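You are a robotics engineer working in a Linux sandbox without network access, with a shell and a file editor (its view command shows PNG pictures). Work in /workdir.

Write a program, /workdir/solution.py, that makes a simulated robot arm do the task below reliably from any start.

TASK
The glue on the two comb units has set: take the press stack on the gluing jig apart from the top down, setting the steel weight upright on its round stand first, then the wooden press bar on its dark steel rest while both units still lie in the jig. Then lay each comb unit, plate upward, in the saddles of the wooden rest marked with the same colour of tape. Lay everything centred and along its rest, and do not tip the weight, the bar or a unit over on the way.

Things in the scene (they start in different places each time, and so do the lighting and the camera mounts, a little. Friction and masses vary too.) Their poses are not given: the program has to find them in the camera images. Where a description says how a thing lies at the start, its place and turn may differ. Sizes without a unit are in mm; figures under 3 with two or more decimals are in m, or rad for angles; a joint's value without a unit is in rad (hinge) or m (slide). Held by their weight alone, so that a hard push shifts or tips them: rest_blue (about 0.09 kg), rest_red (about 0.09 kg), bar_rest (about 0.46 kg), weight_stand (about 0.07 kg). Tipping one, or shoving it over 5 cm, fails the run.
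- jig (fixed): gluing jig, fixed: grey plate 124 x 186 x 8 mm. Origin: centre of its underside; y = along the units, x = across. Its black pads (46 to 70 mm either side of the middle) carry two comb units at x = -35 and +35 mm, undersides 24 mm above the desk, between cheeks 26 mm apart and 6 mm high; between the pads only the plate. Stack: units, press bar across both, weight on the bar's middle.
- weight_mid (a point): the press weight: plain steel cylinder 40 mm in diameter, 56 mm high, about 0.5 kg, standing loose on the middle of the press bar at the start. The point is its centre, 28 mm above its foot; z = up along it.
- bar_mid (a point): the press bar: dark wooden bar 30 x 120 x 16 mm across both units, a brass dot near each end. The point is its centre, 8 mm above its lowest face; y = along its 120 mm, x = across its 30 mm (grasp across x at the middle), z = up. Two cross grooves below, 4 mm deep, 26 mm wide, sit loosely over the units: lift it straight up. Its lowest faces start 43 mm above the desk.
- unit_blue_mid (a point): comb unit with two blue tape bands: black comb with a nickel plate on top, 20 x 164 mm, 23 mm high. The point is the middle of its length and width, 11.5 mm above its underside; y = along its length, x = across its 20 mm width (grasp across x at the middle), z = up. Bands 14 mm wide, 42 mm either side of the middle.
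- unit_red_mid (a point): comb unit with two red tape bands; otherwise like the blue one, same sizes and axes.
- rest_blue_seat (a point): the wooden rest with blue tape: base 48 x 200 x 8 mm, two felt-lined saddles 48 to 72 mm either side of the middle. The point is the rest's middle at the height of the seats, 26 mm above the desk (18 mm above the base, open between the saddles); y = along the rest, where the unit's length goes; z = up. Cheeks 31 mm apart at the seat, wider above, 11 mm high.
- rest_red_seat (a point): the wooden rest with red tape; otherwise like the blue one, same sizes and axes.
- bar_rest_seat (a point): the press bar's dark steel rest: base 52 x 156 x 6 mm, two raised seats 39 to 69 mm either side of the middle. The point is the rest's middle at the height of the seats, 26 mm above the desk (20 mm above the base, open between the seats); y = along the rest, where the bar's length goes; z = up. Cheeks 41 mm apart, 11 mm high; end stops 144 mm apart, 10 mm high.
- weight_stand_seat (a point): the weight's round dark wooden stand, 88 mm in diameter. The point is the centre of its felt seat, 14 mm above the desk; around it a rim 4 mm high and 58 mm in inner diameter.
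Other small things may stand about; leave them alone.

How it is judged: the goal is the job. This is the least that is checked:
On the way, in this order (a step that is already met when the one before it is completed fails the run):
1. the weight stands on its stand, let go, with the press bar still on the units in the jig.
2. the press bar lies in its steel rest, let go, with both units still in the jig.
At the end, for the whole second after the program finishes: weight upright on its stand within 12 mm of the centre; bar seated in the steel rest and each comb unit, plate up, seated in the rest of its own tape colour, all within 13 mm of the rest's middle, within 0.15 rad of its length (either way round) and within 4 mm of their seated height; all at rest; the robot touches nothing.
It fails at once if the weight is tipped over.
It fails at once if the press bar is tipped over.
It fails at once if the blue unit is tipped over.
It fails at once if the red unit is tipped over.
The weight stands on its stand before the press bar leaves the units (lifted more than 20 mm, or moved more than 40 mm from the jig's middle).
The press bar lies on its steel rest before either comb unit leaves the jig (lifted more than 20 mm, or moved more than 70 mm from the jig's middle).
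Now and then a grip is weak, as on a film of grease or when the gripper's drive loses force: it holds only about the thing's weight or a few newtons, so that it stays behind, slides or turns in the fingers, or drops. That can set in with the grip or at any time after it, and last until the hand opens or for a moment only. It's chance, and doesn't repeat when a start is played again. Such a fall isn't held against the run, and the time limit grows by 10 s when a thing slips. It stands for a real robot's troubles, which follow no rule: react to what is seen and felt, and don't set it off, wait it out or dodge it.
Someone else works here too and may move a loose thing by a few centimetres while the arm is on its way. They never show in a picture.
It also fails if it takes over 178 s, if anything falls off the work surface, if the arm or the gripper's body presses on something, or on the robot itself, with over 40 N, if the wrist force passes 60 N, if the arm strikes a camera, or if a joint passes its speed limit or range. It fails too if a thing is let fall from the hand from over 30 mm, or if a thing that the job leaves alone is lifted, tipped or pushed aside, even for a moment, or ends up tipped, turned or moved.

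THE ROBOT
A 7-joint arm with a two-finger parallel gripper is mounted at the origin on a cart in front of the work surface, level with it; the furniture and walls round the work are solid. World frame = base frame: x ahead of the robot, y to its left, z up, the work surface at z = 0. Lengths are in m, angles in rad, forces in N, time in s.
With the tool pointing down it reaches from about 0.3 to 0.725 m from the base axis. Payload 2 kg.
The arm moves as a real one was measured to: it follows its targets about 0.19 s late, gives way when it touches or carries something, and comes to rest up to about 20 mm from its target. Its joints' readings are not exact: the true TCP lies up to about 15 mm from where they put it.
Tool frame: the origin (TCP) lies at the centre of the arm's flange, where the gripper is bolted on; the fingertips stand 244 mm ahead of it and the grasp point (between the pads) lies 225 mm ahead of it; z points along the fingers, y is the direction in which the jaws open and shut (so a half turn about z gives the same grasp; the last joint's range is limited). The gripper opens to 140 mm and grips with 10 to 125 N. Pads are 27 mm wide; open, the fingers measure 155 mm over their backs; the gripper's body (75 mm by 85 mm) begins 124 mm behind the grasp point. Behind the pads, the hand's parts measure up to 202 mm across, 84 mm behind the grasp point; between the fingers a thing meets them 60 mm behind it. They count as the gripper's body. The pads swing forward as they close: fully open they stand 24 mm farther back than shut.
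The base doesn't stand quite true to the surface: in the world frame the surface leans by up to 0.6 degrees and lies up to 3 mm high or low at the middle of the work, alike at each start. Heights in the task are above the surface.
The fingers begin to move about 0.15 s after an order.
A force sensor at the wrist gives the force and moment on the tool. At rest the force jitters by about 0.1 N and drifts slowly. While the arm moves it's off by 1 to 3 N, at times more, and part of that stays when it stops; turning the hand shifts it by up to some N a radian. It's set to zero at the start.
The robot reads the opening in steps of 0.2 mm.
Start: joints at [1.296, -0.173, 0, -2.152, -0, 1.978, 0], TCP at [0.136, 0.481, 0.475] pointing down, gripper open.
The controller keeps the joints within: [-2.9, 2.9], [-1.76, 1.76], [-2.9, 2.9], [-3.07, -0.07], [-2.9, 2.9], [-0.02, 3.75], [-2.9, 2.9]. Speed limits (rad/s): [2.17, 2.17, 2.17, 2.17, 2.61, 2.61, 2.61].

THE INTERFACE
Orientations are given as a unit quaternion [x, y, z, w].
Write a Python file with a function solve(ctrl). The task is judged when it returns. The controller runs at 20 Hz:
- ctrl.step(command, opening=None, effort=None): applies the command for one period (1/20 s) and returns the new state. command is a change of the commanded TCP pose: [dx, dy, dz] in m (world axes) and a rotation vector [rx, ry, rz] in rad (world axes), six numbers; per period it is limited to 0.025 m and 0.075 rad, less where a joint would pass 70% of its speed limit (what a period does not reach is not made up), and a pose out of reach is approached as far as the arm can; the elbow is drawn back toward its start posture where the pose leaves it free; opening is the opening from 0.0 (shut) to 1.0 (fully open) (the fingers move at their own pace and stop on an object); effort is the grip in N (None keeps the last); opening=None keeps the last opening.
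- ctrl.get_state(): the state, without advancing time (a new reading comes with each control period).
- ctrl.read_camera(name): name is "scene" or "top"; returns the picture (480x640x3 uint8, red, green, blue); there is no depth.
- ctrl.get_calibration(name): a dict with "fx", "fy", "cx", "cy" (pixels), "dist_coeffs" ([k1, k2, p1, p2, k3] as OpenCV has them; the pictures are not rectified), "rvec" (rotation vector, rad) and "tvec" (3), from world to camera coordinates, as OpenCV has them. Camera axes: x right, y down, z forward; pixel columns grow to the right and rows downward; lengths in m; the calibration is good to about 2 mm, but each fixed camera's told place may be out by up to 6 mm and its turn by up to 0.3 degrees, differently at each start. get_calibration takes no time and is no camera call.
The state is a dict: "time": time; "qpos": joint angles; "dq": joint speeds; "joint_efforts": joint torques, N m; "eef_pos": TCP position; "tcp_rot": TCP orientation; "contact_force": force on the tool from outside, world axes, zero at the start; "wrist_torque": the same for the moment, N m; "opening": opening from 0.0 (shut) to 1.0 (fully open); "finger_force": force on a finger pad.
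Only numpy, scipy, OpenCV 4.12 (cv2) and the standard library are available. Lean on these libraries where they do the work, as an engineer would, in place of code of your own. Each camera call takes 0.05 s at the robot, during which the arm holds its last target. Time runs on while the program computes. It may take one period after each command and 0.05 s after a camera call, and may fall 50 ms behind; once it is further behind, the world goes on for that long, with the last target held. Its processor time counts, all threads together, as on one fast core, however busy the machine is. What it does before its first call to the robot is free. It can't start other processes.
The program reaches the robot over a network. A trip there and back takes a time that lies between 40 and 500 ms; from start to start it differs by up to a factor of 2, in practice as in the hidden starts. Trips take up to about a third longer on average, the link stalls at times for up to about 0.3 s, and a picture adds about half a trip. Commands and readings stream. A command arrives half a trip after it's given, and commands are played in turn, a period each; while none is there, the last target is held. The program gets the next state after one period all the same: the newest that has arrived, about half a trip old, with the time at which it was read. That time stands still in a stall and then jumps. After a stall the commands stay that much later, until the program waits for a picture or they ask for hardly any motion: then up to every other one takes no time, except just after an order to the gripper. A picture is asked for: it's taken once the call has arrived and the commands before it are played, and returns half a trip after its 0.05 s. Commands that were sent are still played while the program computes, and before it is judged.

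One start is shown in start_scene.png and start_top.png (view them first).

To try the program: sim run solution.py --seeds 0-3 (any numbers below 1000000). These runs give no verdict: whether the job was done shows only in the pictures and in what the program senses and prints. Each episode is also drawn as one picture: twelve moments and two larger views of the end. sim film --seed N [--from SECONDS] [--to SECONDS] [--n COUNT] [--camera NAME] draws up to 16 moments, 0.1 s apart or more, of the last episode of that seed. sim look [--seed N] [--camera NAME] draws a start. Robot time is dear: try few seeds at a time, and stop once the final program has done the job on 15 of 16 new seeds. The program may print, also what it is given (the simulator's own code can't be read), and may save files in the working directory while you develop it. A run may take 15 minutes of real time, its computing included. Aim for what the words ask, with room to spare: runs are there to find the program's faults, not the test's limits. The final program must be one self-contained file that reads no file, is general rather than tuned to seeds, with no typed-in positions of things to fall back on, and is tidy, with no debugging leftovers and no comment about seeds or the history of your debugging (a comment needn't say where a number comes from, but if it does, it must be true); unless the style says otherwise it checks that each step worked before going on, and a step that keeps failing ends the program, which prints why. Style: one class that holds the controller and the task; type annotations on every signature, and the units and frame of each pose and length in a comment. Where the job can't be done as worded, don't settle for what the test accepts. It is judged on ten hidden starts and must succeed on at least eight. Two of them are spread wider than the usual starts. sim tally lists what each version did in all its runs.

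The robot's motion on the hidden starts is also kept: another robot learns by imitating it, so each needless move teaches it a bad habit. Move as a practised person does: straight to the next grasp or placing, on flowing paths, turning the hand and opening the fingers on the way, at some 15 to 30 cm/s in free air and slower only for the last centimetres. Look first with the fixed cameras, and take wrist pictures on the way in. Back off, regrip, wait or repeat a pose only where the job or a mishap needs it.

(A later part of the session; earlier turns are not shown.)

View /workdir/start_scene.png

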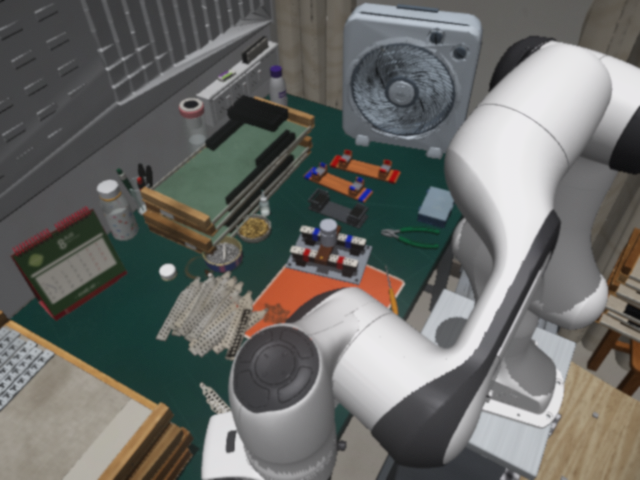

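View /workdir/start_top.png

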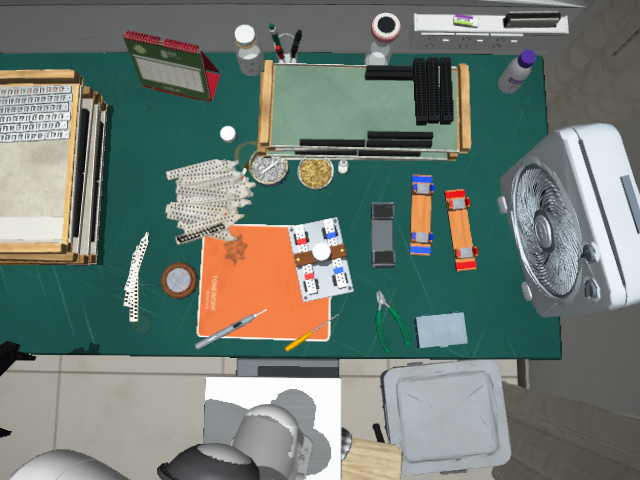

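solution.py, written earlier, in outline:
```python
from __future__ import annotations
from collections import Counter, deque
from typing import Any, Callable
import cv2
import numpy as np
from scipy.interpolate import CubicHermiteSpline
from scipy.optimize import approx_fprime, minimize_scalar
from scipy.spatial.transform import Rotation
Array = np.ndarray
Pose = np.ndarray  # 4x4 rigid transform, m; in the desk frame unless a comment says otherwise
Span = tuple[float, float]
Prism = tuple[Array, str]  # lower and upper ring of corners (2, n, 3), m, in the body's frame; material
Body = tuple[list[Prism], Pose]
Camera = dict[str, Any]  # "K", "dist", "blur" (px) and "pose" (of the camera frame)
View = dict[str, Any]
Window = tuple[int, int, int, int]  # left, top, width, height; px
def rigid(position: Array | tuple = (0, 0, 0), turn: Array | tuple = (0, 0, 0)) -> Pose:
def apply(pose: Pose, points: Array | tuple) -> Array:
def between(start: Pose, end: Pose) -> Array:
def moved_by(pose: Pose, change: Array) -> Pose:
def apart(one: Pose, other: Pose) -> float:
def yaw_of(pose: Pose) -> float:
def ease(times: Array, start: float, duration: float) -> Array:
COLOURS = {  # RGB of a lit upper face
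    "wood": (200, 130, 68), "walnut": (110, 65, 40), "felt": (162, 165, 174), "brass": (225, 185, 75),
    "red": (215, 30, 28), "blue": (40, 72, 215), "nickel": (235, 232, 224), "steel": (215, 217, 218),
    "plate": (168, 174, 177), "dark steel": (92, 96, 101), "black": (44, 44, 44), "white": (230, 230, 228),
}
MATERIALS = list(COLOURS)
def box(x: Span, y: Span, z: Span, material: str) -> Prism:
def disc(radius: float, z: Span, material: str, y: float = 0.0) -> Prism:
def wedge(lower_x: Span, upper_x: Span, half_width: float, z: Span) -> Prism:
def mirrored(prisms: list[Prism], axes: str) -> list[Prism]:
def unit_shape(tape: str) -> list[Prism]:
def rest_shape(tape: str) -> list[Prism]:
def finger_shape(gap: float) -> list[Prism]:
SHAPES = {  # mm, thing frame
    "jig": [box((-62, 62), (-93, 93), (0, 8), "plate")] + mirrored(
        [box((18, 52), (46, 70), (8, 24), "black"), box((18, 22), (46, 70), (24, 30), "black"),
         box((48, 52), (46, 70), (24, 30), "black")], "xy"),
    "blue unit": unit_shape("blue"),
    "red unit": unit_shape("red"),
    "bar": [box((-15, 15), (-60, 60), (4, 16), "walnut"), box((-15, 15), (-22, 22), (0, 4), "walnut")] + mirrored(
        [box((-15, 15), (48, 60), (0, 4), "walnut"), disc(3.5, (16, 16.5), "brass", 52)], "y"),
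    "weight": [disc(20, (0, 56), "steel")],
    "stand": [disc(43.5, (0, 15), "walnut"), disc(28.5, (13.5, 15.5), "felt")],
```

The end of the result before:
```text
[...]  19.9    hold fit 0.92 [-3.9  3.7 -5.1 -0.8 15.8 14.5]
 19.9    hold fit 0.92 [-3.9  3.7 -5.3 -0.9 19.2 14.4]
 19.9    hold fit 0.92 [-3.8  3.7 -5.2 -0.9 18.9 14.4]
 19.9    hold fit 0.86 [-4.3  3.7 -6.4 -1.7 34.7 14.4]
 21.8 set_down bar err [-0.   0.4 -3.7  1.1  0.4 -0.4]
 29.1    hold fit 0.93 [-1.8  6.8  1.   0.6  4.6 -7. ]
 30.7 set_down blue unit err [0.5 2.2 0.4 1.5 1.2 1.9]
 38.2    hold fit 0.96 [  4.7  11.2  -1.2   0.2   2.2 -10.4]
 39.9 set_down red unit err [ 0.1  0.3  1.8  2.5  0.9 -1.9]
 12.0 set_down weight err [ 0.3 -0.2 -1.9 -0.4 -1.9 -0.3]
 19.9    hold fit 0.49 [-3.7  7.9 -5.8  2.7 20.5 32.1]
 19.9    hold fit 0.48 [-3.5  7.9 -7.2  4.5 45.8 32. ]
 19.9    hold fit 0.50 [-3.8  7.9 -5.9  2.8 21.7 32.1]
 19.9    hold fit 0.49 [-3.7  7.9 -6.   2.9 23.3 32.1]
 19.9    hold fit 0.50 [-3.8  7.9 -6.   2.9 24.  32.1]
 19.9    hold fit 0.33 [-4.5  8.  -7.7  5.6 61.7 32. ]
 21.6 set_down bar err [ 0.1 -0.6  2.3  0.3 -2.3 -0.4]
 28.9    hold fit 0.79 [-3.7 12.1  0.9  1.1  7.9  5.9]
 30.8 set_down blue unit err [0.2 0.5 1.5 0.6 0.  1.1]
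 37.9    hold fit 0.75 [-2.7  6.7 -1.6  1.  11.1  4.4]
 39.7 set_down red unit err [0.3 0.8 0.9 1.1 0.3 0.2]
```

```bash
cd /workdir; cat > meas.py <<'E'
import pickle,sys,glob,numpy as np,cv2
import solution as S, ov
runs=[]
for f in sorted(glob.glob('logs/*.pkl')):
    L=pickle.load(open(f,'rb'));V=L['views'];R=dict(f=f,told=L['told'],pts=[],pair=[],rel=[],con=[])
    for i,v in enumerate(V):
        v['errors']=L['errors'];t=ov.task(L,v);cam=t._camera(v['name']);lagmm=np.linalg.norm((S.true_hand(t.errors,v['joints'])-t._hand())[:3,3])*1e3
        if i<2: continue
        parts=[('cap',S.true_cap,S.CAP_SHAPE)]+([('hand',S.true_hand,S.finger_shape(t._gap()))] if v['name']=='scene' and not v['held'] else [])
        for k,fn,sh in parts:
            pose=fn(t.errors,v['joints']);pv=dict(v,clear=np.ones((480,640),np.uint8));u=S.project(cam,pose[:3,3])[0]
            if u[1]<25: continue
            if k=='hand': pv['clear']*=0;S.cover(pv['clear'],cam,(sh[0:2]+sh[3:5],pose),1,6)
            p,q=S.align(cam,pv,sh,pose,np.c_[cam['pose'][:3,:2].T@pose[:3,:3]/1000,np.zeros((2,3))],t._bodies() if k=='hand' else [])
            R['pts'].append((k,v['name'],v['joints'],S.project(cam,p[:3,3])[0],q,lagmm,i,(S.project(cam,p[:3,3])[0]-u),u-S.project(cam,fn(t.errors,v['state']['qpos'])[:3,3])[0]))
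    t=ov.task(L,V[2]);t.things={n:S.reseen(n,p,t._camera('top',pickle.load(open(f,'rb'))['views'][2]['errors']),t._camera('top'),p[2,3]) for n,p in t.things.items()}
    for n in ('red rest','blue rest','bar rest','weight','red unit','blue unit'):
        if t._in_sight(V[1],n)>.8:
            a,qa=t._locate(V[0],n);b,qb=t._locate(V[1],n)
            if min(qa,qb)>.6:R['pair'].append((S.project(t._camera('top'),S.marks_of(n,a)),S.project(t._camera('scene'),S.marks_of(n,b)),S.marks_of(n,a)[0,2],n))
    for i in range(1,len(V)):
        if len(V[i]['placed'])==len(V[i-1]['placed']) and V[i-1]['held'] and not V[i]['held'] and V[i]['name']=='top' and V[i-1]['name']=='scene':
            n=V[i-1]['held'];g=V[i-2]
            st=[s for s in L['steps'] if V[i-1]['state']['time']<s[0]['time']<V[i]['state']['time']];k=int(np.argmin([s[2][2,3] for s in st]));qc=st[k][0]['qpos']
            z0={'weight':.059,'bar':.043}.get(n,.024)
            R['con'].append((g['state']['qpos'],qc,S.SEAT[S.REST_OF[n]]-z0,n))
            for w in V[i+1:]:
                t=ov.task(L,w)
                if w['name']=='top' and n in t.things and t._in_sight(w,n)>.9:
                    p,q=t._locate(w,n);r,qr=t._locate(w,S.REST_OF[n]);R['rel'].append((qc,S.project(t._camera('top'),S.marks_of(n,p)),S.marks_of(n,p)[0,2],n));d=S.between(r,p)
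                    print(f,n,'fit %.2f %.2f'%(q,qr),'off',(d[:2]*1e3).round(1),'yaw %.0f'%(np.arctan(np.tan(d[5]))*1e3));break
    runs.append(R)
pickle.dump(runs,open('meas.pkl','wb'))
E
cat > ba.py <<'E'
import pickle,sys,numpy as np
import solution as S
from scipy.optimize import least_squares
from scipy.sparse import lil_matrix
np.set_printoptions(precision=1,suppress=True,linewidth=220)
runs=pickle.load(open('meas.pkl','rb'));PER=float(sys.argv[1])
def one(R,g,x,full=False):
    e=np.r_[g[:7]+x[12:],x[:12],g[7:10]];B=S.base_pose(e)
    C={n:dict(R['told'][n],pose=B@R['told'][n]['pose']@S.rigid(*np.split(e[S.CAMERAS[n]],2))) for n in S.CAMERAS};o={}
    for k,n,q,u,fit,lag,i,_,_ in R['pts']:
        if fit>.5 and lag<1.5:
            P=S.apply(S.true_frames(e,q)[5],S.CAP[:3,3]+g[10:13]) if k=='cap' else S.apply(S.true_hand(e,q),(0,0,g[13]))
            o.setdefault(k+n,[]).append(S.project(C[n],P)[0]-u)
    for a,b,h,n in R['pair']: o.setdefault('pair',[]).extend(S.project(C['scene'],S.back_project(C['top'],a,h))-b if n!='weight' else [(S.project(C['scene'],S.back_project(C['top'],a,h))-b).mean(0)])
    for q,a,h,n in R['rel']:
        m=S.apply(np.linalg.inv(S.true_hand(e,q)),S.back_project(C['top'],a,h));m=m[np.argsort(m[:,1])]
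        o.setdefault('rel',[]).append([m[:,0].mean()*1e3*np.sign(S.true_hand(e,q)[1,0] if n!='weight' else 1),(m[1,0]-m[0,0])*500*(n!='weight')])
    for a,b,dz,n in R['con']: o.setdefault('con',[]).append([(S.true_hand(e,b)[2,3]-S.true_hand(e,a)[2,3]-dz)*1e3-g[14]*1e3,0])
    if full: return o
    W=dict(captop=.35,capscene=.4,handscene=.5,pair=.25,rel=.6,con=.8)
    return np.concatenate([np.ravel(v)/W[k] for k,v in o.items()]+[x[:12]/np.tile([.003,.003,.003,.0025,.0025,.0025],2),x[12:]/PER])
def res(p): return np.concatenate([one(R,p[:15],p[15+19*i:34+19*i]) for i,R in enumerate(runs)]+[p[:15]/np.r_[[.012]*7,.002,.007,.007,.005,.005,.005,.002,.001]])
p=np.zeros(15+19*len(runs));p[:7]=S.EXPECTED_ERRORS[:7];p[7:10]=S.EXPECTED_ERRORS[19:]
sp=np.zeros((len(res(p)),len(p)));sp[:,:15]=1;k=0
for i,R in enumerate(runs): n=len(one(R,p[:15],p[15:34]));sp[k:k+n,15+19*i:34+19*i]=1;k+=n
from scipy.optimize._numdiff import approx_derivative
r=least_squares(res,p,jac=lambda p:approx_derivative(res,p,'2-point',abs_step=1e-6,sparsity=sp).toarray(),x_scale=.003,loss='soft_l1',f_scale=2,max_nfev=15);p=r.x
print(PER,'cost',r.cost,'joints',p[:7]*1e3,'level',p[7:10]*1e3,'cap',p[10:13]*1e3,p[13:15]*1e3);print(p[15:].reshape(-1,19)*1e3)
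A={}
for i,R in enumerate(runs):
    for k,v in one(R,p[:15],p[15+19*i:34+19*i],True).items():A.setdefault(k,[]).extend(v)
for k,v in A.items():print(k,len(v),np.mean(v,0),np.std(v,0).round(2).tolist())
print(np.array(A['rel']).T,np.array(A['con']).T[0])
E
export OMP_NUM_THREADS=1 OPENBLAS_NUM_THREADS=1; python3 meas.py; python3 ba.py .0001 >a.txt & python3 ba.py .002 >b.txt; wait; cat a.txt b.txt
python3 -c "
import pickle,numpy as np
np.set_printoptions(precision=1,suppress=True)
for R in pickle.load(open('meas.pkl','rb'))[:3]:
  for p in R['pts']:
    if p[5]>1.5 or p[4]<.5: print(p[0],p[1],p[6],'%.2f %.1f'%p[4:6],p[7],p[8])"
```

```text
logs/17662.pkl weight fit 0.96 0.94 off [0.2 0.5] yaw 42
logs/17662.pkl bar fit 0.96 0.81 off [ 3.4 -1. ] yaw -38
logs/17662.pkl red unit fit 0.91 0.82 off [2.6 1.7] yaw 13
logs/83607.pkl weight fit 0.97 0.84 off [0.8 0.6] yaw -205
logs/83607.pkl bar fit 0.94 0.93 off [-3.9  4. ] yaw 12
logs/83607.pkl blue unit fit 0.93 0.74 off [2.1 4. ] yaw 7
logs/91855.pkl weight fit 0.98 0.94 off [1.2 0.9] yaw -112
logs/91855.pkl bar fit 0.94 0.84 off [0.7 1.3] yaw 12
logs/91855.pkl red unit fit 0.96 0.89 off [1.7 2.5] yaw 11
logs/91970.pkl weight fit 0.97 0.94 off [0.6 0. ] yaw 42
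logs/91970.pkl bar fit 0.96 0.87 off [-0.2  1.3] yaw 15
logs/91970.pkl blue unit fit 0.94 0.87 off [1.5 1.4] yaw 11
logs/92118.pkl weight fit 0.96 0.93 off [0.1 1.5] yaw -214
logs/92118.pkl bar fit 0.90 0.85 off [-2.4  3.2] yaw 45
logs/92118.pkl blue unit fit 0.94 0.92 off [1.9 3.7] yaw 11
logs/94218.pkl weight fit 0.96 0.81 off [ 0.8 -0.8] yaw 32
logs/94218.pkl bar fit 0.68 0.80 off [-3.8  4.7] yaw 2
logs/94218.pkl blue unit fit 0.94 0.81 off [0.3 5.1] yaw 8
0.0001 cost 70.00325450800958 joints [ 1.4 12.4  7.  -2.3  6.3 -7.2 -6.8] level [-2.  -2.6 -3.1] cap [-0.8 -2.5  1.5] [-0.6  0.1]
[[-0.3 -1.2  2.5 -1.4 -1.5  2.4  2.9  3.7  1.1  0.   2.3  0.4  0.  -0.   0.   0.  -0.   0.   0. ]
 [-1.7  2.5  3.7 -1.9  1.9 -1.5 -0.3 -1.   0.4  5.6  1.9 -0.1  0.  -0.   0.   0.   0.  -0.  -0. ]
 [-0.5 -1.3 -4.5 -0.2 -0.1 -3.8  3.7  3.6 -2.1 -0.2  0.8  2.9 -0.   0.  -0.  -0.  -0.   0.  -0. ]
 [-1.4  1.4  1.9  0.5 -2.5  1.5  1.4  0.5  0.8 -1.7  1.5  0.4  0.  -0.   0.   0.  -0.  -0.  -0. ]
 [ 1.1 -3.5 -5.1  1.8 -0.1 -5.  -0.8  2.7  2.5  1.   0.4  2.5 -0.   0.  -0.  -0.  -0.  -0.  -0. ]
 [ 2.5 -2.5 -3.   1.2  3.2 -0.4  0.7  1.9 -4.4  2.9  2.8 -0.6  0.  -0.  -0.  -0.   0.   0.   0. ]]
capscene 6 [0.1 0.1] [0.12, 0.13]
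handscene 4 [ 0. -0.] [0.13, 0.07]
captop 32 [-0. -0.] [0.21, 0.17]
pair 64 [-0. -0.] [0.1, 0.12]
rel 18 [-0.  0.] [0.32, 0.86]
con 24 [0.1 0. ] [0.8, 0.0]
[[-0.2  0.2 -0.1 -0.1  0.6  0.1  0.   0.3 -0.7  0.1  0.  -0.4  0.   0.4 -0.6 -0.   0.3 -0.2]
 [ 0.   2.7 -0.2  0.  -0.2 -0.1  0.  -0.3  0.1  0.  -0.3  0.2  0.  -2.3 -0.   0.   0.4  0.1]] [-0.4  1.8 -0.1 -0.1 -0.3  1.5 -0.2  0.5 -0.5  2.9 -0.5 -0.2 -0.3 -0.3 -0.3 -0.2  0.1  0.6 -0.3  0.  -0.2 -0.4 -0.2 -0.3]
0.002 cost 67.67427692252068 joints [ 1.3 12.5  6.8 -2.3  6.7 -7.3 -7.2] level [-2.  -2.6 -3.1] cap [-0.9 -2.4  1.4] [-0.6  0.1]
[[-0.8 -1.   2.4 -1.1 -1.5  1.8  3.4  3.7  0.6 -0.1  1.7  0.3  0.6 -0.4  0.7  0.2  0.1  0.5  0.6]
 [-1.1  2.2  3.4 -2.2  1.2 -1.6 -0.1 -1.1 -0.1  5.3  1.8 -0.1 -0.1 -0.2  0.6  0.2  1.  -0.7 -0.2]
 [ 0.  -1.1 -3.8 -0.4  0.  -2.9  3.1  3.6 -1.  -0.   1.8  3.  -0.8  1.6 -0.7 -0.3  0.1  0.5 -0.2]
 [-1.9  1.3  1.7  0.5 -2.3  1.1  1.5  0.6  0.5 -1.7  1.3  0.2  0.6 -0.2  0.   0.2 -0.8 -0.4 -0. ]
 [ 1.2 -3.4 -4.9  1.7  0.1 -4.4 -0.9  2.5  2.7  1.   0.8  2.8 -0.4  0.1 -0.4 -0.  -0.3 -0.3 -0.7]
 [ 2.5 -2.3 -2.8  1.3  3.2 -0.4  0.9  1.9 -4.4  2.8  2.7 -0.6  0.2 -0.5 -0.1 -0.4  0.2  0.2  0.3]]
capscene 6 [0.1 0. ] [0.08, 0.13]
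handscene 4 [ 0. -0.] [0.11, 0.11]
captop 32 [-0. -0.] [0.2, 0.16]
pair 64 [-0. -0.] [0.1, 0.12]
rel 18 [-0.  0.] [0.32, 0.85]
con 24 [0.1 0. ] [0.78, 0.0]
[[-0.2  0.2 -0.2 -0.1  0.6 -0.  -0.   0.4 -0.7  0.1  0.1 -0.3  0.   0.4 -0.6 -0.   0.3 -0.2]
 [ 0.   2.7 -0.2  0.  -0.3 -0.1  0.  -0.3  0.1  0.  -0.3  0.2  0.  -2.3  0.   0.   0.4  0. ]] [-0.4  1.8  0.  -0.1 -0.3  1.5 -0.1  0.5 -0.6  2.6 -0.6 -0.6 -0.3 -0.3 -0.2 -0.1  0.1  0.5 -0.3  0.  -0.2 -0.4 -0.2 -0.3]
cap top 2 0.69 6.1 [-0.1  0.1] [-2.5  2.3]
cap scene 5 0.60 4.9 [ 1.2 -1.9] [ 2.2 -2.7]
cap scene 7 0.80 8.4 [-0.1  0.1] [-2.   1.8]
hand scene 7 0.66 8.4 [-0.2 -0.2] [-1.6  2.2]
cap top 8 0.68 3.0 [ 0.1 -0.3] [-0.1  0.2]
cap scene 9 0.86 5.0 [ 0.2 -0. ] [0.1 0.5]
cap top 10 0.44 0.5 [0.2 0.2] [0.1 0.2]
cap scene 11 0.83 6.0 [-0.1  0.1] [-0.6 -1.7]
hand scene 11 0.59 6.0 [-0.9 -0.3] [-0.1 -1.7]
cap scene 15 0.56 5.4 [-0.5  0.4] [ 0.8 -1.7]
hand scene 15 0.59 5.4 [-0.7  0.4] [ 0.7 -1.7]
cap top 16 0.43 0.1 [-0.2 -0.1] [ 0.1 -0. ]
cap scene 17 0.83 9.8 [ 0.3 -0.5] [-0.9  2. ]
cap scene 19 0.84 8.4 [-0.3  0.6] [-0.8  3.9]
hand scene 19 0.72 8.4 [-1.   0.4] [-0.4  2.4]
cap top 2 0.75 2.1 [-0.1  0.1] [-0.4  1.1]
cap scene 5 0.67 5.1 [0.1 0.2] [ 2.1 -2.8]
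cap top 6 0.42 0.1 [-0.9  0.4] [ 0.1 -0. ]
cap scene 7 0.75 5.4 [-0.2  0.6] [-0.7  1. ]
hand scene 7 0.75 5.4 [-0.5  0.5] [-0.9  1.3]
cap scene 9 0.82 4.5 [0.7 0.5] [ 0.4 -0.3]
cap top 10 0.35 0.5 [ 0.2 -0.4] [0. 0.]
cap scene 11 0.81 7.9 [0.3 0.4] [-0.2 -1.9]
hand scene 11 0.75 7.9 [-0.6  0.4] [-0.3 -2.1]
cap scene 15 0.82 7.0 [-0.1  0.5] [ 0.8 -2. ]
hand scene 15 0.86 7.0 [-0.8  0.1] [ 0.6 -2.1]
hand scene 19 0.65 9.9 [-0.8 -0.1] [-0.6  2.8]
cap top 2 0.59 7.0 [-0.2  0.3] [-2.7  2.9]
hand scene 3 0.39 0.7 [ 0.1 -1. ] [ 0.1 -0.1]
cap top 4 0.66 2.2 [ 0.1 -0.6] [-0.   0.4]
cap scene 5 0.56 13.9 [0.7 0.5] [ 3.9 -9. ]
cap top 6 0.43 0.4 [-0.3  0.4] [0.1 0.1]
cap scene 7 0.72 7.7 [-0. -0.] [-1.4  1.4]
hand scene 7 0.58 7.7 [ 0.3 -1.2] [-1.4  1.9]
cap top 8 0.56 3.1 [-0.  -0.1] [ 0.1 -0.2]
cap scene 9 0.72 7.8 [ 0.5 -0.2] [0.2 0.7]
cap scene 11 0.72 8.0 [-0.2  0.1] [-0.8 -2.3]
hand scene 11 0.30 8.0 [-0.8 -0.4] [-0.  -2.3]
cap scene 13 0.79 7.8 [0.  0.3] [0.5 0.9]
cap top 14 0.22 0.1 [ 0.2 -0.2] [-0. -0.]
cap scene 15 0.57 4.9 [-0.3 -0. ] [ 0.3 -1.4]
hand scene 15 0.51 4.9 [-0.8 -0.8] [ 0.4 -1.5]
cap top 16 0.59 1.5 [-0.  -0.2] [ 0.1 -0.1]
cap top 17 0.57 6.5 [0.  0.5] [0.5 1.2]
cap scene 18 0.32 9.9 [-0.4 -0.2] [-0.6  4.8]
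hand scene 18 0.37 9.9 [-0.9 -1.1] [0.2 3. ]
hand scene 22 0.39 10.5 [-1.3 -1.5] [-0.6  2.9]
```

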